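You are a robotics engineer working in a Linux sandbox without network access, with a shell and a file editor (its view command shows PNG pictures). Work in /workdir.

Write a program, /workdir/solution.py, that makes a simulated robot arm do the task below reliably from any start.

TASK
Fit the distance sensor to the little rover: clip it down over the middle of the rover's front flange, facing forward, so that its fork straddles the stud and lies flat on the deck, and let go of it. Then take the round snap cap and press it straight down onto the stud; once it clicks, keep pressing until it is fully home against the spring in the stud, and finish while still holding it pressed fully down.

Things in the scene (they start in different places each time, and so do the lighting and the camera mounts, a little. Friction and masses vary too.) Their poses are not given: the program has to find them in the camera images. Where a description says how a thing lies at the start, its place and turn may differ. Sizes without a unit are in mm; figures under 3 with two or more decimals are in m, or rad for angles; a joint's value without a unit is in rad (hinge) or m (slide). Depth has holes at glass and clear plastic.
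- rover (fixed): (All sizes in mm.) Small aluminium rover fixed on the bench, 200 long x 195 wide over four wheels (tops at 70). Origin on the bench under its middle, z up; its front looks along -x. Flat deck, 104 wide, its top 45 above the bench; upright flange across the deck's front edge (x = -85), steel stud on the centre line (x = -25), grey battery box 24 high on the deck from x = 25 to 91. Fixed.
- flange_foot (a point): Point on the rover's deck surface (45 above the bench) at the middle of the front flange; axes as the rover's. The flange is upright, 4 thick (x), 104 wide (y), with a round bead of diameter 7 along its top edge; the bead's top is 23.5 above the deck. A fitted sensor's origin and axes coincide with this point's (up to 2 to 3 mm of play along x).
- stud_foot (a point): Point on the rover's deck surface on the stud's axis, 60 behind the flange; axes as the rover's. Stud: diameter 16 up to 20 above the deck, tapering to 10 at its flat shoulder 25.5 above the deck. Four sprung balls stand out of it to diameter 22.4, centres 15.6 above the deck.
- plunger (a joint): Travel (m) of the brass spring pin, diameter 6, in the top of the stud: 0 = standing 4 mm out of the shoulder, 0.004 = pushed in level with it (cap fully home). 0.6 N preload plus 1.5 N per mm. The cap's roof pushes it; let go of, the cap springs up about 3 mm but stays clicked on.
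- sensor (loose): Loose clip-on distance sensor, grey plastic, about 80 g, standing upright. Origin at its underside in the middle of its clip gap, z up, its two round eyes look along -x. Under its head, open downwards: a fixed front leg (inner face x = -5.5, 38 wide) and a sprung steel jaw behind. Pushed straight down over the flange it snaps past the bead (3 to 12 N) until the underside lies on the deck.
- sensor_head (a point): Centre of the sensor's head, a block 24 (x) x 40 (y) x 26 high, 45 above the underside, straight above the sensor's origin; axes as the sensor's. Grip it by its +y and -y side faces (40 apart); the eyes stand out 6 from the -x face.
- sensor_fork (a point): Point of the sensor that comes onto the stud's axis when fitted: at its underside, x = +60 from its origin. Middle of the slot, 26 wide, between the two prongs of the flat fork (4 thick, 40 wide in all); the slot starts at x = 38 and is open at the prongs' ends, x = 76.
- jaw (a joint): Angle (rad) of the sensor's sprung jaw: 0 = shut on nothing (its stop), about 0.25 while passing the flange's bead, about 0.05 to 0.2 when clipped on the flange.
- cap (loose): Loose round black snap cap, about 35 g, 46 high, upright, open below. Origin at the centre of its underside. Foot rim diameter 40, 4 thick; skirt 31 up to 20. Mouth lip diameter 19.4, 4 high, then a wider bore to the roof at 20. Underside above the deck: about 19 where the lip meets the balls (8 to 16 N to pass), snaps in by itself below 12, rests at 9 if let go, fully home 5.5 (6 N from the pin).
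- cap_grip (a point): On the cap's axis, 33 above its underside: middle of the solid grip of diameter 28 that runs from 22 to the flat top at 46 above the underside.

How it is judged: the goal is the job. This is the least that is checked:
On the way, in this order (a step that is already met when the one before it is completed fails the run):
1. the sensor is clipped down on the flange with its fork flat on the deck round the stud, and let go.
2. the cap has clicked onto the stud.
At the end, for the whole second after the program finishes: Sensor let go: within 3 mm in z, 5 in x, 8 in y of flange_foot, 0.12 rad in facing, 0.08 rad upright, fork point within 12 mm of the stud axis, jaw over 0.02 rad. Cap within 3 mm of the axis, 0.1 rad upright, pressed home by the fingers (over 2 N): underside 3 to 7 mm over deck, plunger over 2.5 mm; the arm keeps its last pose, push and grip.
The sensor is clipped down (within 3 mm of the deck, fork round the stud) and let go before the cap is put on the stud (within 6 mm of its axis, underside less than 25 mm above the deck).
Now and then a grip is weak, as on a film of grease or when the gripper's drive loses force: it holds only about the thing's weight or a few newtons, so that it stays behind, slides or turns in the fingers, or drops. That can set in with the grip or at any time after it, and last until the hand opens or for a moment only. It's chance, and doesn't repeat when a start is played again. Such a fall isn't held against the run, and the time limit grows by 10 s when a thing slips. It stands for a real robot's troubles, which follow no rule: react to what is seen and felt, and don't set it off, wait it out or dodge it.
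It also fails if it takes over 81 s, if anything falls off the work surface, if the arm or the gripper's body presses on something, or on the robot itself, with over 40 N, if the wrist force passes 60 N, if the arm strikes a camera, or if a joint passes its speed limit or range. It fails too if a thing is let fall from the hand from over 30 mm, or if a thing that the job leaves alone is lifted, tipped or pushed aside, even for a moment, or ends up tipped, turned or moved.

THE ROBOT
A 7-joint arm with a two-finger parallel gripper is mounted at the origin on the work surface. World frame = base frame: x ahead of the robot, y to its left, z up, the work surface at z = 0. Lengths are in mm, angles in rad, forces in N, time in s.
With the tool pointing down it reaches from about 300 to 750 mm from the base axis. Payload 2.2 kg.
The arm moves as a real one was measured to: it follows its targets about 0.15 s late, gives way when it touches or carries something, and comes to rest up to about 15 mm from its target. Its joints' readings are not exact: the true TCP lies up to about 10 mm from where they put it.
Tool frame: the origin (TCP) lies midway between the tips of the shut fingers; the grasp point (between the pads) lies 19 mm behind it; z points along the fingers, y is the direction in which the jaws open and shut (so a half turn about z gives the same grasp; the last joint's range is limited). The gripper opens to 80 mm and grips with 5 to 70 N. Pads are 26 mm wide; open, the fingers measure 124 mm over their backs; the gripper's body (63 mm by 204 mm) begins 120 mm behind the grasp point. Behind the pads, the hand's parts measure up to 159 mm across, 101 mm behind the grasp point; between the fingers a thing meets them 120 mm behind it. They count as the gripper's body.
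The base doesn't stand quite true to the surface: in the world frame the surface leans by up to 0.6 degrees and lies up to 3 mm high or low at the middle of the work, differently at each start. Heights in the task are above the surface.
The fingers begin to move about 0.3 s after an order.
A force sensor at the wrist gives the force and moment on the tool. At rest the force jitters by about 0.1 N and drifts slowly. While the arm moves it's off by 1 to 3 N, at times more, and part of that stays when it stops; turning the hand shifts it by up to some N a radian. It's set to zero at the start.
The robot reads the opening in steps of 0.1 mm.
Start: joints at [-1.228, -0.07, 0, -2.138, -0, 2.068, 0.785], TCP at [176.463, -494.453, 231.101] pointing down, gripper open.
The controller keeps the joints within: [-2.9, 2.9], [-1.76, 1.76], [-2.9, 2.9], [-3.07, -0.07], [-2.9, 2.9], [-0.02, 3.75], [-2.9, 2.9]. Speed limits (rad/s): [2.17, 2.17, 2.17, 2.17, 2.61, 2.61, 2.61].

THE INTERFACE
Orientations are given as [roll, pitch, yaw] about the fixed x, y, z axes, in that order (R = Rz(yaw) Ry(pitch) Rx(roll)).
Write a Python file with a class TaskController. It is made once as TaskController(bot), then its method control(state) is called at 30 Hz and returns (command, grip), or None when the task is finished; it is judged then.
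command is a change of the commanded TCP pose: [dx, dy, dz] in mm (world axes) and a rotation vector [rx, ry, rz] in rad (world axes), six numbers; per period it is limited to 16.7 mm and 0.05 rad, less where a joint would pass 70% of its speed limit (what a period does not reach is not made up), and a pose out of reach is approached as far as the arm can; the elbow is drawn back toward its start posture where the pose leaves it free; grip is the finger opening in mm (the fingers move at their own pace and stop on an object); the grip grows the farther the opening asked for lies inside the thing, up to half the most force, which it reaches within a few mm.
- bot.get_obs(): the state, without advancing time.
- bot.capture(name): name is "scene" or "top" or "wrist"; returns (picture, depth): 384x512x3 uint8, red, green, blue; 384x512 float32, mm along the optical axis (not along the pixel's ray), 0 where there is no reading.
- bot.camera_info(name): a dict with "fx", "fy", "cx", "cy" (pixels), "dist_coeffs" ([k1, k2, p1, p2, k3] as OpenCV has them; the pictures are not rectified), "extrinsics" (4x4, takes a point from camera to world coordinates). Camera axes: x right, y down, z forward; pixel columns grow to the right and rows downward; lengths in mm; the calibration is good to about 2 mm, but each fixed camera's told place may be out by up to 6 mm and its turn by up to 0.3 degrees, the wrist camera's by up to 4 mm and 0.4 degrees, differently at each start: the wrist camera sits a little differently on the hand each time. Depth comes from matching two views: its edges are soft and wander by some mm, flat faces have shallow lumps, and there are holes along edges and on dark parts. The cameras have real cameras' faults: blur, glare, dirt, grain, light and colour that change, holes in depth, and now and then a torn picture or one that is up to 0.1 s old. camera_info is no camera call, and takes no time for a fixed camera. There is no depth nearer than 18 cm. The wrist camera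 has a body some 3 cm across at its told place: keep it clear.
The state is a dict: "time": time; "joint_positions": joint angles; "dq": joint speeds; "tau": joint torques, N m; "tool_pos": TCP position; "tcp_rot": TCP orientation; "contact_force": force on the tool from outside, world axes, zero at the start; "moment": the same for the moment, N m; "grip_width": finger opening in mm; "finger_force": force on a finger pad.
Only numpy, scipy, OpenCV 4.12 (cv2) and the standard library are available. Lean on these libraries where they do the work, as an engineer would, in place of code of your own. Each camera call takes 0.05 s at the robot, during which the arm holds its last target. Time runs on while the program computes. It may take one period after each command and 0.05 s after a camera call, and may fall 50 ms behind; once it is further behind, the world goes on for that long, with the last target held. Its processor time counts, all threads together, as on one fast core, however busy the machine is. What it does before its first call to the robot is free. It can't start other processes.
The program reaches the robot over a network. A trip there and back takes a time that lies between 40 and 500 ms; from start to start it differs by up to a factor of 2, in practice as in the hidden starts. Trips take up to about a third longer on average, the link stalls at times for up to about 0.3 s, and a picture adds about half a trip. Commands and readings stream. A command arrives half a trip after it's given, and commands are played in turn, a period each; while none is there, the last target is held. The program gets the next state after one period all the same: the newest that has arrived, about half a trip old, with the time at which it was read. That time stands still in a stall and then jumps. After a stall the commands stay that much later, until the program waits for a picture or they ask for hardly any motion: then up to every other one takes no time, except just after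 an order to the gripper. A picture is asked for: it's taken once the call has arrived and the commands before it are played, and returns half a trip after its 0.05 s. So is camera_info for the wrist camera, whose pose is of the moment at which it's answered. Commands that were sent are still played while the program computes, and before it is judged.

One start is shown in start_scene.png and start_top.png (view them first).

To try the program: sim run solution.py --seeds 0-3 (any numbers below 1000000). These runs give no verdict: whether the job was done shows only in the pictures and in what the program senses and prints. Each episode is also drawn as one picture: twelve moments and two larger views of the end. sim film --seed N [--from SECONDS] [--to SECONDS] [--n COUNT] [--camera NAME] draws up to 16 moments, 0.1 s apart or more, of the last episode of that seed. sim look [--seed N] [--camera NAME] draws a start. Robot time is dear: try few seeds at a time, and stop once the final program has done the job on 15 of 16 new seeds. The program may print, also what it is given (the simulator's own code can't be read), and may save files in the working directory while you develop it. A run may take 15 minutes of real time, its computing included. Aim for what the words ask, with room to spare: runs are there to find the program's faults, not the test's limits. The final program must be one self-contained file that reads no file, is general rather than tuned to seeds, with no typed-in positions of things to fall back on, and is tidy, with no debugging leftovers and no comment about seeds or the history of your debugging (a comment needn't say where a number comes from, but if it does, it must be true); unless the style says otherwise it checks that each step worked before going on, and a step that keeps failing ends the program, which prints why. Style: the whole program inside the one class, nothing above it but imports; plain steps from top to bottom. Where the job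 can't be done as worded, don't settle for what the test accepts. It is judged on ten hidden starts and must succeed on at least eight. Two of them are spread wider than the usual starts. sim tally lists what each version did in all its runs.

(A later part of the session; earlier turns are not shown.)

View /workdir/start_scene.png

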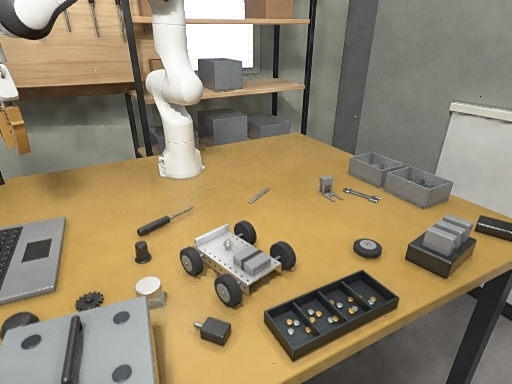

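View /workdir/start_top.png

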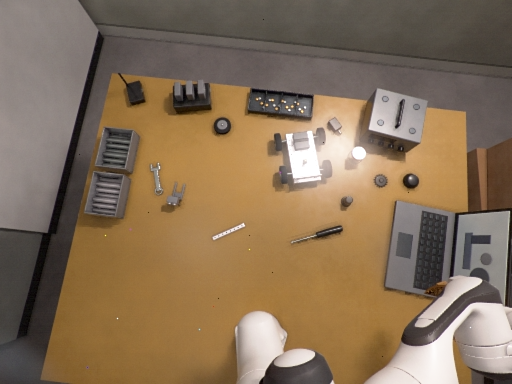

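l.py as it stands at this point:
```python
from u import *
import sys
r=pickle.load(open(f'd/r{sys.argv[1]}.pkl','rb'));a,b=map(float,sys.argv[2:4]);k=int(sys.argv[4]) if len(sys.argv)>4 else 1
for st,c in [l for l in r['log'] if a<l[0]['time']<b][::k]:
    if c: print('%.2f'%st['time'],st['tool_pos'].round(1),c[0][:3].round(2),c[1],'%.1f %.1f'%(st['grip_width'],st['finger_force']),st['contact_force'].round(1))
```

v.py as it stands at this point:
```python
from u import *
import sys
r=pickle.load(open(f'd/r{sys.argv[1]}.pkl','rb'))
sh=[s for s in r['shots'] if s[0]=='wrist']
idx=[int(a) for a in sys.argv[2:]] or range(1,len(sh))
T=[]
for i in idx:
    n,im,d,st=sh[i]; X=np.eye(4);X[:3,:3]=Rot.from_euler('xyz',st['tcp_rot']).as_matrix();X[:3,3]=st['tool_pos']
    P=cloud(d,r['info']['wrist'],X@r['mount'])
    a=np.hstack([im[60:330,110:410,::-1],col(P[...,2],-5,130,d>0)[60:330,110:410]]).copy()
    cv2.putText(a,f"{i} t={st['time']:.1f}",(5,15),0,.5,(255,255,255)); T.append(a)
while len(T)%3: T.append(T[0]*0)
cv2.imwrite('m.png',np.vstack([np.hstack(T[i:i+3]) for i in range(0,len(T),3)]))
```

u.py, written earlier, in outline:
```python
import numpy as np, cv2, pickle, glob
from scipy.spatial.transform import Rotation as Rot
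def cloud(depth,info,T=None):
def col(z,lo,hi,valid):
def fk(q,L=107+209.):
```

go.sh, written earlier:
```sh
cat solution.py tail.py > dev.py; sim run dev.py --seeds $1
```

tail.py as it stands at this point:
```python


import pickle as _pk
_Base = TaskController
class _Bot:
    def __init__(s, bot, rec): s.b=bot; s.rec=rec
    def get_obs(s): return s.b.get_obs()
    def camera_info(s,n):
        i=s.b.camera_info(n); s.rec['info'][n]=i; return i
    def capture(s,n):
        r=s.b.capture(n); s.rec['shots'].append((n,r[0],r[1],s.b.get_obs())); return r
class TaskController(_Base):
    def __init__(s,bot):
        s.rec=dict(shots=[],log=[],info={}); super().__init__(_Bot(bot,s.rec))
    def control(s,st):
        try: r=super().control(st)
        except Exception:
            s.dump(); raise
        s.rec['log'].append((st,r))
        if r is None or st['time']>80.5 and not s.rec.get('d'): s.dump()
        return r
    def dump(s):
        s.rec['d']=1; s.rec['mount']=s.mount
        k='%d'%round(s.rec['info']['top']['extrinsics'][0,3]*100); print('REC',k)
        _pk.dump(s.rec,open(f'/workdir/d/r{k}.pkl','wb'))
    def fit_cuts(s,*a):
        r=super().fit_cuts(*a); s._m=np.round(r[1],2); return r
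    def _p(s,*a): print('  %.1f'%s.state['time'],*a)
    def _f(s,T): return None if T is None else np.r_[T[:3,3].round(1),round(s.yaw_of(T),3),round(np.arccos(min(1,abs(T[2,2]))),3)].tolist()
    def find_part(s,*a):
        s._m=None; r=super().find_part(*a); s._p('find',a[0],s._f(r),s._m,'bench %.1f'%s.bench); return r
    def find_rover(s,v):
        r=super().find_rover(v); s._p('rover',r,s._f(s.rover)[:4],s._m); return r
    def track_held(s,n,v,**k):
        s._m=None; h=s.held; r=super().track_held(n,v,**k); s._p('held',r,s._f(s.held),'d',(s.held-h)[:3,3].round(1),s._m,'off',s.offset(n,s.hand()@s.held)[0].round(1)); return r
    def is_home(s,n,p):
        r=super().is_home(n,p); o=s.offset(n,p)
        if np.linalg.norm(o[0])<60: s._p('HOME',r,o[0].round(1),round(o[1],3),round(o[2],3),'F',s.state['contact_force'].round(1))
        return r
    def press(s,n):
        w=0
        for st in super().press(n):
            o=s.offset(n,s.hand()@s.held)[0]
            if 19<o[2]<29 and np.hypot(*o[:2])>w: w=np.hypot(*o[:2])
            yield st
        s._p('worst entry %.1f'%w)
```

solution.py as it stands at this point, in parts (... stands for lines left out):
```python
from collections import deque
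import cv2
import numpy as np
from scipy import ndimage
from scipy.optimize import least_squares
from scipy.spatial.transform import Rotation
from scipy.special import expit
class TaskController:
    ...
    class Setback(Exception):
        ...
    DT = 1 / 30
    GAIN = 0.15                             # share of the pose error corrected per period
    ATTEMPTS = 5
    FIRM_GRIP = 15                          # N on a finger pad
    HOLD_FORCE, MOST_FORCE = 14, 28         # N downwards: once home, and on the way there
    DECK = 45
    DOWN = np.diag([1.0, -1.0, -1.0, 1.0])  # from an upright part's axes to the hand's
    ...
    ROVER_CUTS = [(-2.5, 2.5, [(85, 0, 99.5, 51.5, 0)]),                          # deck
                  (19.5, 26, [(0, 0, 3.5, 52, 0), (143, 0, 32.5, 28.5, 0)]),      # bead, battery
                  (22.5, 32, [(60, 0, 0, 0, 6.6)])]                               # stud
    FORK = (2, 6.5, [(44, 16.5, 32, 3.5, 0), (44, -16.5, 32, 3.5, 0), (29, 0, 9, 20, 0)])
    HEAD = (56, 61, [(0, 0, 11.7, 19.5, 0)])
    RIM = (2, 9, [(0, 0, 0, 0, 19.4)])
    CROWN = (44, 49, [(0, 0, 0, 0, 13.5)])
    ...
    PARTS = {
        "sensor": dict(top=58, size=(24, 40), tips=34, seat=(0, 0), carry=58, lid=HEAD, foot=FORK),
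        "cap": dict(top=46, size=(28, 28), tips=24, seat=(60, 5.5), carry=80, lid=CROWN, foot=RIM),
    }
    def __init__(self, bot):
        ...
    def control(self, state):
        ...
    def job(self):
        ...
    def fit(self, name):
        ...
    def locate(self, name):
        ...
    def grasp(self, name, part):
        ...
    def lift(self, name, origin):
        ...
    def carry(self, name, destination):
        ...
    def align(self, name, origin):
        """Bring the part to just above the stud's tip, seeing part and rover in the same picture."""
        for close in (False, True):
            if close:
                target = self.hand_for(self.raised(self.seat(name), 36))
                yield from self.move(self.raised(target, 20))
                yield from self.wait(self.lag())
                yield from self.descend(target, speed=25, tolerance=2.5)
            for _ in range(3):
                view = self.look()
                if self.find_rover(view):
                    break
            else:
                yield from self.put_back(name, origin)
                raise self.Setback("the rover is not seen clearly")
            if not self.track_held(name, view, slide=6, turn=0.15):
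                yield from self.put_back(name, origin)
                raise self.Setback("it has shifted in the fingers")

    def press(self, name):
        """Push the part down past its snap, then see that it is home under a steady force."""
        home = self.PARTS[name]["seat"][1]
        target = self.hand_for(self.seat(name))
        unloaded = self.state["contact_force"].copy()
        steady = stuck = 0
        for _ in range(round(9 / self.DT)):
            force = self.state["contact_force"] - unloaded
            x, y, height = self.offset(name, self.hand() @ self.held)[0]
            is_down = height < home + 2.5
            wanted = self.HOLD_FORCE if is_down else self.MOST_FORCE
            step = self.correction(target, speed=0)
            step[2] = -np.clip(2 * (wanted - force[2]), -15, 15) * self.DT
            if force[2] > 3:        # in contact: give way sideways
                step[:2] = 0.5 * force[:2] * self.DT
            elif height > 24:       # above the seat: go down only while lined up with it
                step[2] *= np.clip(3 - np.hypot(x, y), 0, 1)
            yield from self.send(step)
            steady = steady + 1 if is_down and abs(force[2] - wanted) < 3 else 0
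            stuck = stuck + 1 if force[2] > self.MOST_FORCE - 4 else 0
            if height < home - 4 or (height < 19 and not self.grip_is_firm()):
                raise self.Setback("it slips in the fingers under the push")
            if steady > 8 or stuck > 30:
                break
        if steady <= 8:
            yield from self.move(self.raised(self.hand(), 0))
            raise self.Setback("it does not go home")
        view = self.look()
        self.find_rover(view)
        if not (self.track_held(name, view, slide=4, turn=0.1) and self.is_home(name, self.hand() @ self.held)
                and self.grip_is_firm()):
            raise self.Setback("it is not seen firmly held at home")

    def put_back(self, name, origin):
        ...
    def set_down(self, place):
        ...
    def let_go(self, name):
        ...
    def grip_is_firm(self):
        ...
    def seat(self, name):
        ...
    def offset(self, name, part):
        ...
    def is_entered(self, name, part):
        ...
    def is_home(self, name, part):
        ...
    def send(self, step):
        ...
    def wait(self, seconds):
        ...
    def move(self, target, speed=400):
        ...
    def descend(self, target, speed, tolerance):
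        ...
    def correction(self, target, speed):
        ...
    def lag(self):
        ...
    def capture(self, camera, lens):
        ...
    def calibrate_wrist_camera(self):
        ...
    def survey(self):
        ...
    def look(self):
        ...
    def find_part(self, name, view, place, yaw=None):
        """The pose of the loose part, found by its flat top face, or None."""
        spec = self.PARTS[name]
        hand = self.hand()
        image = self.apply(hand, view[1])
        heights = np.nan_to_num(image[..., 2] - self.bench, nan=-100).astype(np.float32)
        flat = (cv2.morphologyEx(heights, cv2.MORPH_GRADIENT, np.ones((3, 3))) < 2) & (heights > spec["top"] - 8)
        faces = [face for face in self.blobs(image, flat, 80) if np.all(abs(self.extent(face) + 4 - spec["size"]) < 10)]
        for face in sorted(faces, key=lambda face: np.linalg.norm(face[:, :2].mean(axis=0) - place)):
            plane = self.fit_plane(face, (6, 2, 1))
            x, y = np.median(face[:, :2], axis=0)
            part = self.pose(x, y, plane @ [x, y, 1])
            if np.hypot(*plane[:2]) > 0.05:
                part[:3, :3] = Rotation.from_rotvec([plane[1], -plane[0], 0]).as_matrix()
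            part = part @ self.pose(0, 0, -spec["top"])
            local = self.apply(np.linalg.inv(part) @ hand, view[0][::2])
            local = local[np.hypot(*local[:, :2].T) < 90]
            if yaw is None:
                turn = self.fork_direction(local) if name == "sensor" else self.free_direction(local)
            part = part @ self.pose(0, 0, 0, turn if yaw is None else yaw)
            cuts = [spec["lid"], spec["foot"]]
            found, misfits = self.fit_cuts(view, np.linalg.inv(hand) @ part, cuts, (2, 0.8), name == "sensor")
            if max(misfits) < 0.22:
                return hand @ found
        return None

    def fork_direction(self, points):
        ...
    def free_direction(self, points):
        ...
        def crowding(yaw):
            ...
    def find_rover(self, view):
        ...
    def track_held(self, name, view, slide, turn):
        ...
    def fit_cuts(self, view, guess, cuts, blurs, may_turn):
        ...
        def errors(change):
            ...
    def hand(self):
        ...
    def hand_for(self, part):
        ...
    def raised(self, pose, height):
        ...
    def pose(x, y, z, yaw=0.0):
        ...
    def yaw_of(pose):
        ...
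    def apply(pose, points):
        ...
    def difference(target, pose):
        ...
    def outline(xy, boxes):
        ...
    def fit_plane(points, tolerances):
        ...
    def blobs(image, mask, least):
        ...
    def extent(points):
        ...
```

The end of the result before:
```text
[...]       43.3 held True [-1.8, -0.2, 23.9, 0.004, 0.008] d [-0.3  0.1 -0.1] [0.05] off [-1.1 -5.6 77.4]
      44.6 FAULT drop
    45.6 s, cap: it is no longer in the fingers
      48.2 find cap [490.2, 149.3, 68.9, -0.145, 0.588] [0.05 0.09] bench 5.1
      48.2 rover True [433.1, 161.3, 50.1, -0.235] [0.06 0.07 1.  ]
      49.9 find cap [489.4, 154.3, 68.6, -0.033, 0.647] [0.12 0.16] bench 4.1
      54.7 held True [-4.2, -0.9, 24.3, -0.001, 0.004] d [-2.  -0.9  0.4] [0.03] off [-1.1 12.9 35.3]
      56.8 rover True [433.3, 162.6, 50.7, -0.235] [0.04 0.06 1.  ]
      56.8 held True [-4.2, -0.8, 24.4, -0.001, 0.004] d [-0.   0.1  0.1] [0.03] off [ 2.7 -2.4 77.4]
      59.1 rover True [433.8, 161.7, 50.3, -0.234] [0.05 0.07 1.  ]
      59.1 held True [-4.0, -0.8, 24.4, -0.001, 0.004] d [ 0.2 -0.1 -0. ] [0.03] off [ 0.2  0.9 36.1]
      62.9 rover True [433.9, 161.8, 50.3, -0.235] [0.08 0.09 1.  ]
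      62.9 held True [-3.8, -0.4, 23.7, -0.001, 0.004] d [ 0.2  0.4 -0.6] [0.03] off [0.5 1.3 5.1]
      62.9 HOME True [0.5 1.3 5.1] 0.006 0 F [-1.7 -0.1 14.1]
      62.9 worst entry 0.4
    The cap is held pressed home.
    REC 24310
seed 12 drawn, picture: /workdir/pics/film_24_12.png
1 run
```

```bash
cd /workdir; python3 l.py 24993 27.7 29.6 3; echo; python3 l.py 22261 29.2 31 3; echo; python3 l.py 22261 39 42 3 | cut -c1-120;python3 l.py 27651 32.7 36 3; python3 v.py 23364 3 4 5 6 7
```

View /workdir/m.png

View /workdir/pics/film_22_9.png

```text
27.71 [ 502.2 -264.4   32.3] [-0.02 -0.05 -0.06] 54 54.1 0.0 [-0.5  0.5 -0.1]
27.82 [ 502.1 -264.2   31.8] [-0.01 -0.06 -0.04] 54 54.1 0.0 [-0.3  0.3 -0. ]
27.89 [ 502.  -264.    31.4] [-0.02 -0.05 -0.02] 16 54.1 0.0 [-0.4  0.2 -0.3]
28.00 [ 501.9 -263.9   30.9] [-0.03 -0.05 -0.01] 16 54.1 0.0 [-0.5  0.2 -0.1]
28.10 [ 502.  -263.8   30.6] [-0.04 -0.05 -0.01] 16 54.1 0.0 [-0.5 -0.  -0.2]
28.21 [ 502.1 -263.8   30.4] [-0.05 -0.06 -0.02] 16 54.1 0.0 [-0.5  0.1 -0. ]
28.28 [ 502.1 -263.7   30.4] [-0.04 -0.06 -0.02] 16 54.1 0.0 [-0.5  0.2 -0.1]
28.41 [ 502.2 -263.6   30.3] [0. 0. 0.] 16 54.1 0.0 [-0.3  0.2  0.1]
28.52 [ 502.2 -263.6   30.3] [0. 0. 0.] 16 51.3 0.0 [-0.4  0.2  0.1]
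28.62 [ 502.2 -263.5   30.2] [0. 0. 0.] 16 42.3 0.0 [-0.4  0.4 -0.1]
28.71 [ 502.2 -263.4   30.2] [0. 0. 0.] 16 33.3 0.0 [-0.3  0.3  0.1]
28.79 [ 502.3 -263.4   30.2] [0. 0. 0.] 16 25.1 24.5 [-0.5  0.3  0.2]
28.90 [ 502.3 -263.4   30.1] [0. 0. 0.] 16 24.8 35.0 [-0.7  0.2  0.5]
29.01 [ 502.3 -263.4   30.1] [0. 0. 0.] 16 26.0 5.9 [-0.6  0.1  0.1]
29.11 [ 502.4 -263.3   30.1] [-0.14  0.11  0.19] 16 27.3 1.3 [-0.2  0.1  0.1]
29.22 [ 502.4 -263.2   30.1] [-0.54  0.44  0.72] 16 27.3 1.3 [-0.4  0.1 -0.1]
29.31 [ 502.4 -263.2   30.1] [-0.14  0.11  0.19] 16 27.3 1.3 [-0.5  0.2  0.1]
29.40 [ 502.4 -263.2   30.1] [0. 0. 0.] 54 27.3 1.3 [-0.3  0.1  0. ]
29.52 [ 502.5 -263.2   30. ] [0. 0. 0.] 54 27.3 1.3 [-0.5  0.2  0.1]

29.22 [445.9 278.4  33.4] [-0.02  0.02 -0.05] 54 54.1 0.0 [-0.4  0.2  0. ]
29.30 [445.9 278.3  32.9] [-0.02  0.02 -0.03] 54 54.1 0.0 [-0.5  0.4 -0. ]
29.41 [445.8 278.1  32.4] [-0.02  0.02 -0.02] 16 54.1 0.0 [-0.4  0.1  0.1]
29.51 [445.9 278.1  32. ] [-0.03  0.02 -0.02] 16 54.1 0.0 [-0.2  0.4  0.1]
29.62 [445.9 278.   31.8] [-0.04  0.02 -0.02] 16 54.1 0.0 [-0.5  0.2  0.1]
29.72 [446.  278.   31.8] [-0.03  0.03 -0.02] 16 54.1 0.0 [-0.6  0.3  0.1]
29.80 [446.  278.   31.8] [-0.03  0.03 -0.02] 16 54.1 0.0 [-0.5  0.2  0.1]
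29.92 [446.  277.9  31.7] [0. 0. 0.] 16 49.9 0.0 [-0.5  0.1  0. ]
30.01 [446.  277.8  31.6] [0. 0. 0.] 16 41.6 0.0 [-0.3  0.1  0. ]
30.11 [446.  277.7  31.6] [0. 0. 0.] 16 31.6 0.0 [-0.6  0.2 -0.1]
30.22 [446.1 277.7  31.6] [0. 0. 0.] 16 24.9 35.0 [-0.7  0.1  0.5]
30.31 [446.  277.7  31.6] [0. 0. 0.] 16 24.9 35.0 [-0.8  0.2  0.7]
30.41 [446.1 277.7  31.6] [0. 0. 0.] 16 26.0 6.5 [-0.5  0.3  0.1]
30.48 [446.1 277.7  31.6] [-0.19 -0.13  0.18] 16 26.2 5.8 [-0.6  0.3  0.3]
30.62 [446.2 277.7  31.6] [-0.73 -0.48  0.71] 16 26.2 5.8 [-0.5  0.4  0.2]
30.72 [446.2 277.6  31.6] [-0.19 -0.13  0.18] 16 26.2 5.8 [-0.6  0.4  0.3]
30.82 [446.2 277.6  31.6] [0. 0. 0.] 54 26.2 5.8 [-0.5  0.3  0.4]
30.90 [446.2 277.6  31.6] [0. 0. 0.] 54 26.2 5.8 [-0.4  0.2  0.3]

39.17 [448.6 280.   51.7] [0.06 0.04 1.74] 16 23.2 35.0 [-0.3  0.1 -0.4]
39.27 [448.6 280.   51.7] [0.16 0.1  4.46] 16 23.2 35.0 [-0.3  0.3 -0.5]
39.37 [448.6 280.   51.7] [0.22 0.14 6.16] 16 23.2 35.0 [-0.3  0.3 -0.2]
39.48 [448.7 280.1  51.9] [0.25 0.16 6.84] 16 23.2 35.0 [-0.2  0.1 -1. ]
39.58 [449.4 280.5  56.1] [0.24 0.15 6.5 ] 16 23.2 35.0 [-1.3 -0.2 -2.4]
39.68 [451.9 282.   69.5] [0.19 0.12 5.14] 16 23.1 35.0 [-0.7 -1.1 -1.6]
39.77 [454.  283.2  86.4] [0.1  0.06 2.76] 16 26.8 2.9 [-0.5 -1.5 -0. ]
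39.88 [454.8 283.6 110.2] [ 0.19 -0.42 -0.  ] 16 22.4 35.0 [-0.6  0.1 -0.7]
39.98 [454.5 283.3 132.7] [ 1.22 -2.69 -0.  ] 16 22.3 35.0 [-0.  -0.   0.3]
40.08 [453.5 282.7 148.1] [ 2.09 -4.59 -0.  ] 16 22.3 35.0 [-0.3 -0.3  1.5]
40.18 [452.2 281.8 155.1] [ 2.78 -6.11 -0.  ] 16 22.3 35.0 [-0.7  0.7  1. ]
40.27 [451.9 280.4 155.2] [ 3.29 -7.25 -0.  ] 16 22.3 35.0 [-1.2  1.  -0.1]
40.38 [455.6 272.4 154.4] [ 3.64 -8.01 -0.  ] 16 22.3 35.0 [-1.   0.1 -0.8]
40.48 [464.  256.4 154. ] [ 3.81 -8.39 -0.  ] 16 22.3 35.0 [-0.7  0.6 -0.6]
40.58 [474.  236.3 153.7] [ 3.81 -8.39 -0.  ] 16 22.3 35.0 [-0.5  0.3 -1.4]
40.65 [482.6 217.8 153.6] [ 3.64 -8.01 -0.  ] 16 22.3 35.0 [-1.8  0.6 -0.5]
40.78 [496.7 183.2 153.6] [ 3.29 -7.25 -0.  ] 16 22.3 35.0 [-0.6  1.1 -0. ]
40.88 [505.8 156.5 153.6] [ 2.78 -6.11 -0.  ] 16 22.3 35.0 [-0.2  0.4 -1.8]
40.96 [512.7 136.7 153.9] [ 2.09 -4.59 -0.  ] 16 22.3 35.0 [ 0.2  0.3 -0.7]
41.05 [521.9 114.2 154.7] [ 1.22 -2.69 -0.  ] 16 22.3 35.0 [ 1.2 -1.4 -0. ]
41.18 [533.6  88.2 155.1] [ 0.19 -0.42 -0.  ] 16 22.3 35.0 [-0.4  0.4  0.3]
41.29 [542.   69.9 154.8] [0. 0. 0.] 16 22.3 35.0 [-0.4 -0.6  0.9]
41.39 [548.1  57.  154.3] [0. 0. 0.] 16 22.3 35.0 [ 0.1 -1.2 -0.4]
41.49 [551.8  50.2 153.6] [0. 0. 0.] 16 22.3 35.0 [ 0.3 -0.8 -0.4]
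41.59 [552.8  49.5 153. ] [0. 0. 0.] 16 22.3 35.0 [-0.7 -0.3 -0.6]
32.83 [581.7 362.3  49.8] [0.09 0.03 1.75] 16 24.9 35.0 [-0.1 -0.3 -0.5]
32.92 [581.7 362.3  49.8] [0.22 0.08 4.5 ] 16 24.9 35.0 [-0.1 -0.4 -0.3]
33.02 [581.7 362.4  49.8] [0.3  0.11 6.21] 16 24.9 35.0 [-0.1 -0.5 -0.3]
33.12 [581.7 362.4  49.8] [0.33 0.12 6.9 ] 16 24.9 35.0 [-0.2 -0.5 -0.7]
33.23 [582.5 362.8  52.7] [0.32 0.11 6.56] 16 24.9 35.0 [-0.8 -0.4 -2.5]
33.33 [584.6 363.8  64.4] [0.25 0.09 5.18] 16 26.7 3.5 [-0.1  0.9 -2. ]
33.43 [587.  365.1  87.3] [0.13 0.05 2.78] 16 23.1 35.0 [ 0.2 -0.4 -1.4]
33.52 [587.8 365.5 108. ] [-0.03 -0.38 -0.  ] 16 23.1 35.0 [0.4 0.2 0.3]
33.63 [587.3 365.1 133.9] [-0.22 -2.5  -0.  ] 16 23.1 35.0 [ 0.1 -0.8  1.3]
33.73 [586.4 364.4 147.8] [-0.38 -4.34 -0.  ] 16 23.1 35.0 [ 0.1 -0.2  1. ]
33.83 [585.4 363.7 154.1] [-0.52 -5.88 -0.  ] 16 23.1 35.0 [-0.2 -0.8  0.6]
33.92 [585.2 361.6 153.4] [-0.63 -7.14 -0.  ] 16 23.1 35.0 [ 0.1  0.3 -0.6]
34.02 [586.8 355.  151.2] [-0.71 -8.1  -0.  ] 16 23.1 35.0 [0.2 0.7 0. ]
34.12 [588.4 341.9 148.1] [-0.77 -8.78 -0.  ] 16 23.1 35.0 [0.2 0.3 0.1]
34.23 [588.7 320.2 146.6] [-0.8  -9.16 -0.  ] 16 23.1 35.0 [-0.6  1.6  0. ]
34.33 [587.3 297.8 147.3] [-0.81 -9.26 -0.  ] 16 23.1 35.0 [-0.2 -0.3  0. ]
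34.41 [584.3 276.3 148.7] [-0.8  -9.07 -0.  ] 16 23.1 35.0 [-0.1  0.3  0.3]
34.52 [579.7 245.3 150.1] [-0.75 -8.59 -0.  ] 16 23.1 35.0 [ 0.7 -0.8  0.4]
34.62 [576.2 218.3 150.3] [-0.69 -7.81 -0.  ] 16 23.1 35.0 [0.6 0.8 0.2]
34.72 [573.2 192.3 150. ] [-0.59 -6.75 -0.  ] 16 23.1 35.0 [ 0.4  0.8 -0.3]
34.79 [570.9 170.8 149.8] [-0.47 -5.4  -0.  ] 16 23.1 35.0 [ 0.5 -0.8 -0.9]
34.93 [566.3 132.9 150.1] [-0.33 -3.76 -0.  ] 16 23.1 35.0 [-0.8 -0.5  0.5]
35.02 [563.3 111.5 150.5] [-0.16 -1.83 -0.  ] 16 23.1 35.0 [-0.8 -0.8  0.2]
35.10 [561.1  96.3 150.7] [0. 0. 0.] 16 23.1 35.0 [-0.  -2.4 -0.6]
35.22 [558.2  77.2 150.9] [0. 0. 0.] 16 23.1 35.0 [-0.4 -1.1  0.1]
35.31 [556.6  66.8 151. ] [0. 0. 0.] 16 23.1 35.0 [-0.3 -1.5 -0.4]
35.42 [555.4  60.6 151.1] [0. 0. 0.] 16 23.1 35.0 [-0.1 -1.5 -0.4]
35.52 [555.1  60.4 151.2] [ 0.02 -0.   -0.6 ] 16 23.1 35.0 [-0.  -0.4 -0.4]
```

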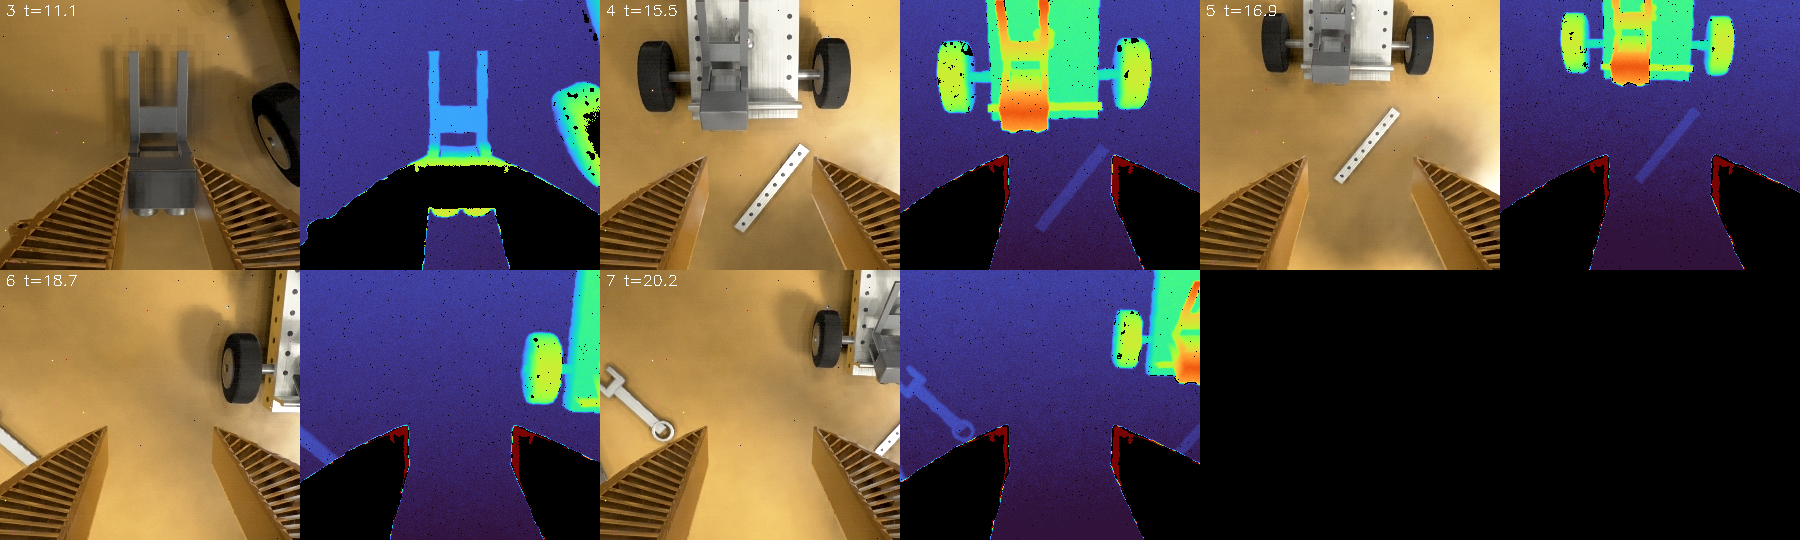

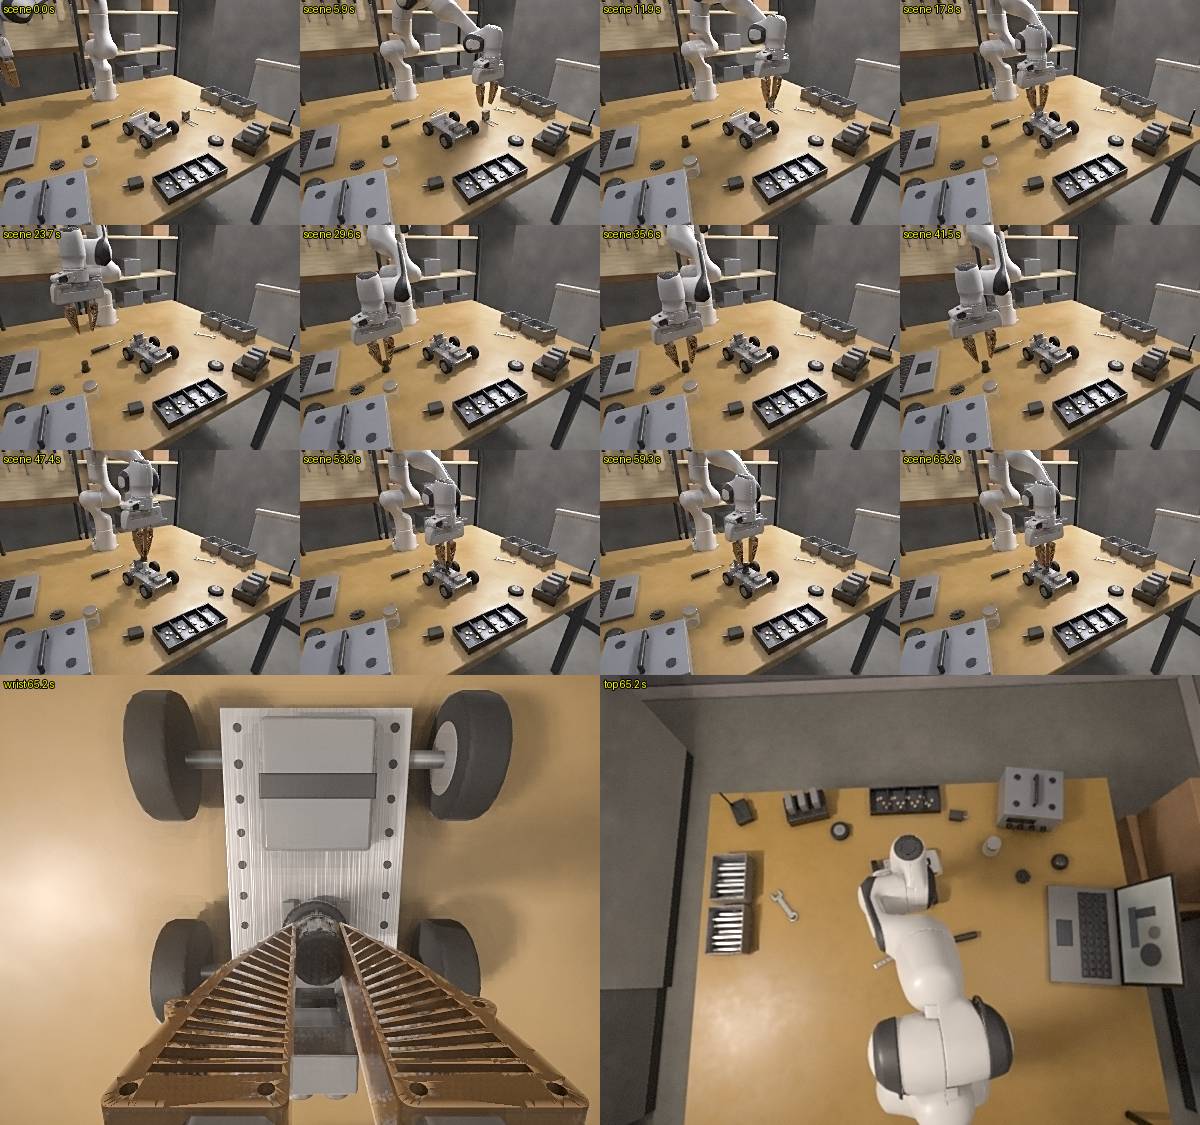

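```bash
cd /workdir; python3 - <<'E'
s=open('solution.py').read()
s=s.replace('''            if np.hypot(*plane[:2]) > 0.05:
                part[:3, :3] = Rotation.from_rotvec([plane[1], -plane[0], 0]).as_matrix()
''','''            if np.hypot(*plane[:2]) > 0.04:
                part[:3, :3] = Rotation.align_vectors([-plane[0], -plane[1], 1], [0, 0, 1])[0].as_matrix()
''').replace("slide=4, turn=0.1","slide=6, turn=0.1")
open('solution.py','w').write(s)
E
cat > rp.py <<'E'
from u import *
exec(open('solution.py').read()+open('tail.py').read())
class Rp:
    def __init__(s,k):
        s.r=r=pickle.load(open(f'd/r{k}.pkl','rb'));s.sh=[x for x in r['shots'] if x[0]=='wrist'];s.i=0
        s.c=c=TaskController(s);s.st=r['shots'][0][3];c.state=s.st;c.commanded=c.hand();c.mount=r['mount'];c.lens=r['info']['wrist'];s.d=None;c.survey()
    def get_obs(s): return s.st
    def camera_info(s,n): return s.r['info'][n]
    def capture(s,n): return (None,s.d) if n=='wrist' else [x[1:3] for x in s.r['shots'] if x[0]==n][0]
    def at(s,t):
        x=min(s.sh,key=lambda x:abs(x[3]['time']-t));s.d,s.st=x[2],x[3];s.im=x[1];return s.c.look()
E
cat > t5.py <<'E'
from rp import *
for k,ts in (('24993',(22.4,47.9,50.5,63.6)),('24310',(33,62.9))):
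    R=Rp(k);c=R.c
    for t in ts:
        v=R.at(t);c.find_rover(v);p=c.apply(np.linalg.inv(c.rover)@c.hand(),v[0])
        dk=p[(abs(p[:,0]-55)<45)&(abs(abs(p[:,1])-35)<12)&(abs(p[:,2])<2)];D=c.fit_plane(dk,(2,1.5))
        fk=p[(c.outline(p[:,:2]-[3,0],c.FORK[2])<-1.5)&(p[:,0]>22)&(p[:,2]>2)&(p[:,2]<13)]
        if t in(22.4,33): F=c.fit_plane(fk,(5,2,1.5));print('fork',F-D)
        else:
            hd=p[(abs(p[:,0])<9)&(abs(p[:,1])<10)&(abs(p[:,2]-58)<3)];print('prong tips z',np.median(fk[fk[:,0]>70,2]) if len(fk) else None,len(fk),'head',len(hd))
R=Rp('23364');c=R.c
for t in (15.5,16.9): c.find_part('sensor',R.at(t),c.rover[:2,3])
E
python3 t5.py; python3 l.py 24993 60.3 64 3
```

```text
  22.4 rover True [475.7, 16.2, 48.9, 0.184] [0.04 0.07 0.07]
fork [ 0.076 -0.007  4.355]
  47.9 rover True [476.6, 16.6, 49.2, 0.181] [0.05 0.08 1.  ]
prong tips z 10.194184864612744 142 head 473
  50.5 rover True [476.6, 16.6, 48.8, 0.186] [0.06 0.07 1.  ]
prong tips z 9.946939100154651 132 head 647
  63.6 rover True [476.4, 17.1, 48.9, 0.186] [0.09 0.08 1.  ]
prong tips z 5.215442672254376 256 head 558
  33.0 rover True [432.8, 161.6, 49.6, -0.237] [0.02 0.07 0.07]
fork [0.084 0.002 3.966]
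  62.9 rover True [433.9, 161.7, 50.3, -0.235] [0.08 0.09 1.  ]
prong tips z 5.3071986153751265 255 head 772
  15.5 find sensor None [0.41 0.44] bench 0.0
  16.9 find sensor None [0.34 0.53] bench -0.5
60.32 [537.   28.2  83.4] [-0.   -0.01 -0.03] 16 54.1 0.0 [-0.4  0.1 -0.1]
60.42 [537.   28.2  83. ] [-0.01 -0.01 -0.03] 16 54.1 0.0 [-0.6  0.1  0. ]
60.51 [537.   28.2  82.8] [-0.01 -0.01 -0.02] 16 54.1 0.0 [-0.5  0.2 -0.2]
60.58 [537.   28.2  82.6] [-0.   -0.   -0.01] 16 54.1 0.0 [-0.5  0.4 -0. ]
60.71 [537.   28.2  82.6] [-0.   -0.01 -0.01] 16 52.4 0.0 [-0.5  0.3 -0. ]
60.82 [537.   28.2  82.6] [0. 0. 0.] 16 43.2 0.0 [-0.5  0.3  0. ]
60.92 [537.   28.2  82.6] [0. 0. 0.] 16 33.3 0.0 [-0.4  0.2  0.1]
61.02 [537.   28.3  82.6] [0. 0. 0.] 16 23.6 33.0 [-0.7  0.2  0.6]
61.12 [537.   28.3  82.6] [0. 0. 0.] 16 23.1 35.0 [-0.7  0.5  0.6]
61.22 [537.   28.3  82.6] [0. 0. 0.] 16 23.1 35.0 [-0.7  0.4  0.5]
61.32 [537.   28.4  82.5] [0. 0. 0.] 16 23.1 35.0 [-0.7  0.5  0.4]
61.42 [537.   28.3  82.6] [-0.27 -0.1  -0.5 ] 16 23.1 35.0 [-0.7  0.4  0.4]
61.52 [537.   28.3  82.5] [-0.16 -0.06 -0.5 ] 16 23.1 35.0 [-0.6  0.5  0.4]
61.62 [537.   28.4  82.6] [-0.1  -0.04 -0.5 ] 16 23.1 35.0 [-0.6  0.3  0.4]
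61.73 [537.   28.3  82.5] [-0.07 -0.03 -0.5 ] 16 23.1 35.0 [-0.5  0.4  1.2]
61.81 [536.9  28.3  82.2] [-0.08 -0.03 -0.5 ] 16 23.1 35.0 [-0.2  0.5  2.2]
61.90 [536.9  28.3  81.7] [-0.1  -0.04 -0.5 ] 16 23.1 35.0 [-0.4  0.6  2.6]
62.00 [536.8  28.3  81.2] [-0.12 -0.05 -0.5 ] 16 23.1 35.0 [-0.6  0.9  3.4]
62.12 [536.8  28.3  80.5] [ 0.    0.01 -0.5 ] 16 23.1 35.0 [-0.4  0.9  4.3]
62.23 [536.8  28.3  79.9] [ 0.    0.01 -0.5 ] 16 23.1 35.0 [-0.7  0.8  5.2]
62.31 [536.8  28.3  79.4] [ 0.    0.01 -0.5 ] 16 23.1 35.0 [-0.7  1.2  6. ]
62.42 [536.8  28.3  79.2] [-0.01  0.01 -0.45] 16 23.1 35.0 [-1.3  1.   7.7]
62.51 [536.8  28.3  79.1] [-0.01  0.01 -0.36] 16 23.1 35.0 [-1.3  0.9  9. ]
62.62 [536.8  28.4  79. ] [-0.01  0.01 -0.26] 16 23.1 35.0 [-1.5  0.8 10.4]
62.71 [536.8  28.3  79. ] [-0.02  0.01 -0.19] 16 23.1 35.0 [-1.8  0.9 11.5]
62.82 [536.8  28.3  78.9] [-0.02  0.01 -0.12] 16 23.1 35.0 [-2.   0.8 12.6]
62.92 [536.7  28.3  78.9] [-0.02  0.01 -0.07] 16 23.1 35.0 [-2.   0.8 13.3]
62.99 [536.2  28.3  77.8] [ 0.01  0.01 -0.5 ] 16 23.4 35.0 [-0.1  1.   3.7]
63.12 [536.6  28.2  75.3] [-0.02  0.   -0.05] 16 23.4 35.0 [-2.   0.5 13.7]
63.23 [536.6  28.2  75.3] [-0.03  0.   -0.05] 16 23.4 35.0 [-2.3  0.5 13.7]
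63.32 [536.6  28.2  75.3] [-0.02  0.   -0.06] 16 23.4 35.0 [-2.   0.5 13.6]
```

```bash
cd /workdir; python3 - <<'E'
s=open('tail.py').read()
s=s.replace("""        try: r=super().control(st)""","""        w=s.holding and st['finger_force']<25
        if w!=getattr(s,'_w',False): s._p('WEAK' if w else 'firm/open',round(st['finger_force'],1),round(st['grip_width'],1),st['tool_pos'].round())
        s._w=w
        try: r=super().control(st)""")
open('tail.py','w').write(s)
E
sh go.sh 13-20 > o.txt; grep -vE "rover True|find .* bench|drawn" o.txt | grep -vE "held True.* d \[ *-?[01]\.[0-9 ]* +-?[01]\.[0-9 ]* +-?0\.[0-9 ]*\]"; grep -c None o.txt
```

```text
seed 13: ran (40.3 s, 1.25 s of it while the program computed)
  peaks (forces smoothed over 0.04 s; joint_speed as a share of its limit): {'wrist_N': 21.79, 'joint_speed': 0.24}
  printed:
      19.4 HOME True [ 2.  -0.1 -0.2] 0.003 0.002 F [-1.7 -1.  14.4]
      19.4 worst entry 0.8
      22.2 HOME True [ 3.  -0.2  0.6] 0.06 0.003 F [ 0.6 -0.3 -0.1]
    The sensor is clipped on and let go.
      38.8 HOME True [1.  1.1 5.7] 0.009 0 F [-1.3 -1.5 14.5]
      38.8 worst entry 0.5
    The cap is held pressed home.
    REC 27276
seed 14: ran (42.58 s, 1.34 s of it while the program computed)
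  peaks (forces smoothed over 0.04 s; joint_speed as a share of its limit): {'wrist_N': 20.25, 'joint_speed': 0.39}
  printed:
      21.2 HOME True [ 2.  -0.3 -0.1] 0.003 0.0 F [-2.2  1.3 15.1]
      21.2 worst entry 0.9
      24.0 HOME True [ 2.9 -0.1  0.5] 0.041 0.001 F [-0.1  0.1 -0.2]
    The sensor is clipped on and let go.
      41.1 HOME True [ 0.6 -0.3  5.9] 0.008 0 F [-1.4  1.6 13.3]
      41.1 worst entry 0.4
    The cap is held pressed home.
    REC 25699
seed 15: ran (51.23 s, 1.7 s of it while the program computed)
  peaks (forces smoothed over 0.04 s; joint_speed as a share of its limit): {'wrist_N': 20.65, 'joint_speed': 0.37}
  printed:
      10.1 WEAK 14.5 38.8 [578. 244.  52.]
      10.6 held False [-0.8, 0.0, 33.1, -0.0, 0.001] d [0. 0. 0.] None off [ 74.3 236.8 -23.1]
    12.4 s, sensor: it slipped on being lifted
      12.4 firm/open 5.9 39.4 [565. 240.  34.]
      29.8 HOME True [ 2.3 -1.2 -0.1] 0.001 0.001 F [-3.2 -1.2 15.1]
      29.8 worst entry 1.8
      32.5 HOME True [ 3.3 -0.7  0.5] 0.07 0.008 F [0.  0.  0.3]
    The sensor is clipped on and let go.
      49.7 HOME True [ 1.2 -0.5  5.7] 0.003 0 F [-2.2  0.1 14.2]
      49.7 worst entry 0.3
    The cap is held pressed home.
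    REC 23665
seed 16: ran (42.11 s, 1.26 s of it while the program computed)
  peaks (forces smoothed over 0.04 s; joint_speed as a share of its limit): {'wrist_N': 21.34, 'joint_speed': 0.36}
  printed:
      20.4 HOME True [ 2.2 -0.  -0.1] 0.003 0.002 F [-1.1 -0.1 12.4]
      20.4 worst entry 1.7
      23.1 HOME True [ 2. -0.  0.] 0.0 0.002 F [ 0.5  0.1 -0.2]
    The sensor is clipped on and let go.
      40.6 HOME True [0.6 0.1 5.5] 0.006 0 F [-1.7  0.5 15.6]
      40.6 worst entry 0.9
    The cap is held pressed home.
    REC 24417
seed 17: ran (43.62 s, 1.55 s of it while the program computed)
  peaks (forces smoothed over 0.04 s; joint_speed as a share of its limit): {'wrist_N': 21.76, 'joint_speed': 0.41}
  printed:
      21.9 HOME True [ 2.1 -0.8 -0.2] 0.002 0.0 F [-2.5  0.3 13.6]
      21.9 worst entry 0.7
      24.7 HOME True [ 2.2 -0.6  0.1] 0.0 0.004 F [-0.1 -0.1  0.1]
    The sensor is clipped on and let go.
      42.1 HOME True [ 0.7 -0.4  5.6] 0.007 0 F [-2.9  1.  16.1]
      42.1 worst entry 0.5
    The cap is held pressed home.
    REC 26676
seed 18: ran (41.49 s, 1.73 s of it while the program computed)
  peaks (forces smoothed over 0.04 s; joint_speed as a share of its limit): {'wrist_N': 20.39, 'joint_speed': 0.38}
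  printed:
      19.8 HOME True [ 2.1  0.  -0.2] 0.004 0.002 F [-1.6 -1.5 13. ]
      19.8 worst entry 0.4
      22.5 HOME True [3.1 0.4 0.4] 0.061 0.006 F [ 0.5 -0.3  0.1]
    The sensor is clipped on and let go.
      40.0 HOME True [1.1 0.3 5.6] 0.005 0 F [-1.  -0.6 13.2]
      40.0 worst entry 0.7
    The cap is held pressed home.
    REC 24198
seed 19: ran (42.73 s, 1.48 s of it while the program computed)
  peaks (forces smoothed over 0.04 s; joint_speed as a share of its limit): {'wrist_N': 19.55, 'joint_speed': 0.44}
  printed:
      20.9 HOME True [ 2.3 -1.   0.1] 0.002 0.005 F [-1.8 -0.4 13.2]
      20.9 worst entry 1.6
      23.6 HOME True [ 3.  -1.3  0.2] 0.043 0.004 F [-0.1 -0.2 -0.4]
    The sensor is clipped on and let go.
      41.2 HOME True [ 1.  -0.9  5.6] 0.006 0 F [-2.2  0.9 13.3]
      41.2 worst entry 0.9
    The cap is held pressed home.
    REC 25813
seed 20: ran (41.49 s, 1.57 s of it while the program computed)
  peaks (forces smoothed over 0.04 s; joint_speed as a share of its limit): {'wrist_N': 22.26, 'joint_speed': 0.33}
  printed:
      20.0 HOME True [ 2.1 -0.3 -0.1] 0.002 0.001 F [-1.3 -0.  11.4]
      20.0 worst entry 0.2
      22.8 HOME True [ 1.7 -0.2 -0.1] 0.0 0.0 F [-0.2 -0.9 -0.2]
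    The sensor is clipped on and let go.
      40.0 held True [-1.0, -0.4, 23.5, -0.004, 0.006] d [-0.  -0.3 -1. ] [0.05] off [0.5 0.4 5.9]
      40.0 HOME True [0.5 0.4 5.9] 0.004 0 F [-2.1 -0.4 12.9]
      40.0 worst entry 1.1
    The cap is held pressed home.
    REC 25656
8 run
1
```

```bash
cd /workdir; cat > t6.py <<'E'
from rp import *
import sys
for k in sys.argv[1:]:
    R=Rp(k);c=R.c;c._p=lambda *a:None;out=[]
    rel=[l[0]['time'] for a,l in zip(R.r['log'],R.r['log'][1:]) if l[1] and a[1][1]==28 and l[1][1]==66][-1]
    for x in R.sh:
        t=x[3]['time']
        if t<rel-2 or np.linalg.norm(x[3]['tool_pos'][:2]-c.rover[:2,3])>90: continue
        v=R.at(t);c.find_rover(v);p=c.apply(np.linalg.inv(c.rover)@c.hand(),v[0])
        dk=p[(abs(p[:,0]-72)<12)&(abs(abs(p[:,1])-32)<8)&(abs(p[:,2])<2)]
        fk=p[(abs(p[:,0]-72)<4)&(abs(abs(p[:,1])-16.5)<2)&(p[:,2]>2)&(p[:,2]<13)]
        z=np.median(fk[:,2])-np.median(dk[:,2])-4 if len(fk)>10 else np.nan
        out.append('%+.1fs: %.1f (%.3f)'%(t-rel,z,z/78))
    print(k,' | '.join(out))
E
python3 t6.py 27276 25699 23665 24417 26676 24198 25813 25656 24993 24310 27651 26755 22261 27710
```

```text
27276 -0.4s: -0.1 (-0.001) | +2.4s: 6.0 (0.077) | +12.5s: 6.0 (0.076) | +14.9s: 5.9 (0.076) | +18.9s: 2.6 (0.034)
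25699 -0.5s: 0.0 (0.001) | +2.3s: 3.7 (0.048) | +13.0s: 3.9 (0.050) | +15.7s: 4.0 (0.051) | +19.3s: 2.6 (0.034)
23665 -0.5s: -0.1 (-0.001) | +2.3s: 5.8 (0.074) | +13.3s: 5.8 (0.075) | +15.7s: 6.0 (0.077) | +19.5s: 2.9 (0.037)
24417 -0.4s: 0.2 (0.002) | +2.3s: 1.5 (0.020) | +12.9s: 1.4 (0.018) | +15.6s: 1.5 (0.019) | +19.8s: 2.2 (0.028)
26676 -0.4s: -0.0 (-0.001) | +2.4s: 0.4 (0.005) | +13.1s: 0.6 (0.008) | +15.8s: 0.6 (0.008) | +19.8s: 2.6 (0.033)
24198 -0.4s: 0.1 (0.001) | +2.2s: 6.0 (0.077) | +13.5s: 5.9 (0.076) | +16.0s: 5.9 (0.076) | +19.8s: 3.4 (0.044)
25813 -0.4s: 0.1 (0.002) | +2.3s: 3.9 (0.050) | +13.7s: 3.5 (0.046) | +16.1s: 3.7 (0.048) | +19.9s: 3.3 (0.043)
25656 -0.5s: -0.0 (-0.000) | +2.2s: 1.7 (0.022) | +12.8s: 1.4 (0.018) | +15.5s: 1.6 (0.020) | +19.4s: 2.2 (0.029)
24993 -0.4s: 0.1 (0.002) | +2.4s: 5.9 (0.075) | +27.9s: 6.1 (0.079) | +30.5s: 5.9 (0.076) | +34.2s: 6.5 (0.084) | +37.0s: 4.5 (0.058) | +38.1s: 4.6 (0.059) | +43.6s: 1.5 (0.020)
24310 -0.5s: 0.1 (0.001) | +2.5s: 6.2 (0.079) | +12.8s: 5.9 (0.075) | +17.6s: 5.7 (0.072) | +19.3s: 5.8 (0.075) | +24.1s: nan (nan) | +26.2s: 5.8 (0.075) | +28.5s: 6.0 (0.077) | +32.4s: 1.7 (0.022)
27651 -0.4s: 0.0 (0.000) | +2.4s: 0.7 (0.008) | +13.8s: 1.2 (0.015) | +16.5s: 1.2 (0.016) | +20.6s: 2.1 (0.027)
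26755 -0.5s: 0.2 (0.002) | +2.3s: 0.5 (0.007) | +13.0s: 0.5 (0.006) | +15.6s: 0.4 (0.005) | +19.6s: 1.7 (0.022)
22261 -0.4s: 0.4 (0.005) | +2.5s: 2.0 (0.026) | +20.5s: 2.7 (0.034) | +23.8s: 2.8 (0.035) | +27.6s: 2.4 (0.031)
27710 -0.5s: -0.0 (-0.000) | +2.4s: 1.7 (0.022) | +13.3s: 1.8 (0.023) | +16.1s: 1.9 (0.025) | +20.0s: 2.3 (0.029)
```

```bash
cd /workdir; cat >> fault.py <<'E'
    def fit(s,n):
        if n in SKIP: return iter(())
        return super().fit(n)
E
cat > gf.sh <<'E'
f=f_$1.py; (cat solution.py tail.py; echo "FAULTS=$2; SKIP='$3'"; cat fault.py) > $f; sim run $f --seeds $1 > o_$1.txt 2>&1; rm $f
E
sed -i 's/if f\[0\]==n and f\[1\]==ph: FAULTS.remove(f); s.act=\(.*\)$/if f[0]==n and f[1]==ph: FAULTS.remove(f); s.act=\1; break/' fault.py
(sim run x1.py --seeds 14 | grep -E "variant|fork|seed" > o_x.txt) &
sh gf.sh 21 "[('cap','carry',0.2,'drop'),('cap','carry',0.6,'drop'),('cap','carry',1.0,'drop')]" sensor & sh gf.sh 22 "[('cap','carry',0.7,'drop'),('cap','carry',1.2,'drop')]" sensor & sh gf.sh 23 "[('cap','carry',0.4,'drop'),('cap','carry',1.7,'drop')]" sensor & wait; cat o_x.txt; cat o_21.txt o_22.txt o_23.txt | grep -v "rover True"
```

```text
seed 14: ran (68.58 s, 2.78 s of it while the program computed)
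      22.3 variant 1 [ 0.2 -0.2  2. ] [-0.15  0.04  0.06]
      24.8 fork top just after 7.0
      34.0 variant 2 [ 3.   1.1 -0.1] [ 0.35 -0.81  0.02]
      34.9 fork top just after 8.3
      43.7 variant 3 [-6.2  0.5  5.1] [ 0.16  1.95 -0.08]
      44.6 fork top just after 7.5
      53.2 variant 4 [-1.2  0.   1.8] [-0.    0.3  -0.08]
      54.1 fork top just after 7.7
      63.0 variant 5 [-1.5 -0.3  4.7] [-0.06  0.61 -0.01]
      65.4 fork top just after 7.0
seed 14 drawn, picture: /workdir/pics/film_34_14.png
seed 21: ran (29.17 s, 0.85 s of it while the program computed)
  peaks (forces smoothed over 0.04 s; joint_speed as a share of its limit): {'wrist_N': 3.82, 'joint_speed': 0.31}
  printed:
    The sensor is clipped on and let go.
      2.7 find cap [431.2, -254.3, 8.4, -0.279, 0.0] [0.05 0.16] bench 8.2
      4.0 find cap [432.1, -254.0, 8.9, -0.279, 0.0] [0.05 0.09] bench 8.7
      8.2 held True [-0.9, -0.2, 24.4, 0.002, 0.007] d [-0.8 -0.2  0.2] [0.04] off [-158.  -228.9  -16.7]
      8.5 FAULT drop
      8.9 WEAK 1.2 27.3 [ 441. -266.  100.]
    9.5 s, cap: it is no longer in the fingers
      9.5 firm/open 0.0 16.6 [ 447. -252.  150.]
      11.9 find cap [461.9, -303.2, 9.4, -0.279, 0.0] [0.05 0.14] bench 9.2
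      13.3 find cap [463.7, -305.6, 9.1, -0.279, 0.0] [0.04 0.09] bench 9.0
      17.4 held True [-1.1, 0.0, 24.4, 0.0, 0.0] d [-1.1  0.   0.2] [0.02] off [-112.8 -267.2  -16. ]
      18.1 FAULT drop
      18.5 WEAK 3.3 26.6 [ 472. -311.  151.]
    19.0 s, cap: it is no longer in the fingers
      19.0 firm/open 0.0 16.8 [ 529. -231.  151.]
      21.6 find cap None [0.32 1.  ] bench 7.2
      22.8 find cap None [0.26 0.4 ] bench 7.6
      24.1 find cap None None bench 8.2
      25.3 find cap None None bench 7.0
      26.5 find cap None [0.33 0.32] bench 8.9
      27.8 find cap None [0.28 0.36] bench 7.3
    Stopped: the cap is nowhere to be seen standing upright
    REC 27393
seed 21 drawn, picture: /workdir/pics/film_36_21.png
1 run
seed 22: ran (22.77 s, 0.57 s of it while the program computed)
  peaks (forces smoothed over 0.04 s; joint_speed as a share of its limit): {'wrist_N': 3.62, 'joint_speed': 0.66}
  printed:
    The sensor is clipped on and let go.
      3.6 find cap [487.7, -189.2, 3.0, 0.07, 0.0] [0.08 0.16] bench 3.0
      5.2 find cap [488.3, -188.5, 2.9, 0.07, 0.0] [0.04 0.1 ] bench 2.8
      9.5 held True [0.6, -0.5, 23.8, 0.003, 0.009] d [ 0.2 -0.5 -0.5] [0.04] off [ -84.7 -244.7  -21.6]
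      10.2 FAULT drop
      10.7 WEAK 9.8 25.8 [ 497. -194.  149.]
    11.2 s, cap: it is no longer in the fingers
      11.2 firm/open 0.0 16.9 [525. -80. 148.]
      13.8 find cap None [0.32 0.41] bench 2.2
      15.1 find cap None None bench 2.8
      16.5 find cap None None bench 3.0
      17.7 find cap None None bench 2.1
      20.0 find cap None [0.38 0.37] bench 6.5
      21.4 find cap None None bench 5.3
    Stopped: the cap is nowhere to be seen standing upright
    REC 24071
seed 22 drawn, picture: /workdir/pics/film_35_22.png
1 run
seed 23: ran (26.25 s, 0.36 s of it while the program computed)
  peaks (forces smoothed over 0.04 s; joint_speed as a share of its limit): {'wrist_N': 4.76, 'joint_speed': 0.49}
  printed:
    The sensor is clipped on and let go.
      5.0 find cap [452.9, 295.0, 6.2, -0.279, 0.0] [0.11 0.12] bench 6.2
      6.3 find cap [453.5, 294.9, 5.9, -0.279, 0.0] [0.03 0.09] bench 5.9
      10.9 held True [-3.3, -0.5, 23.0, -0.008, 0.012] d [-0.8 -0.5 -0.9] [0.06] off [-122.6  238.5  -18.6]
      11.3 FAULT drop
      11.8 WEAK 10.1 25.8 [467. 297. 129.]
    12.4 s, cap: it is no longer in the fingers
      12.4 firm/open 0.0 16.6 [477. 253. 143.]
      15.2 find cap None None bench 6.6
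      16.6 find cap None None bench 6.5
      17.9 find cap None None bench 6.7
      19.3 find cap None None bench 6.3
      23.3 find cap None [0.4  0.39] bench 13.4
      24.8 find cap None [0.24 0.45] bench 12.7
    Stopped: the cap is nowhere to be seen standing upright
    REC 24986
seed 23 drawn, picture: /workdir/pics/film_37_23.png
1 run
```

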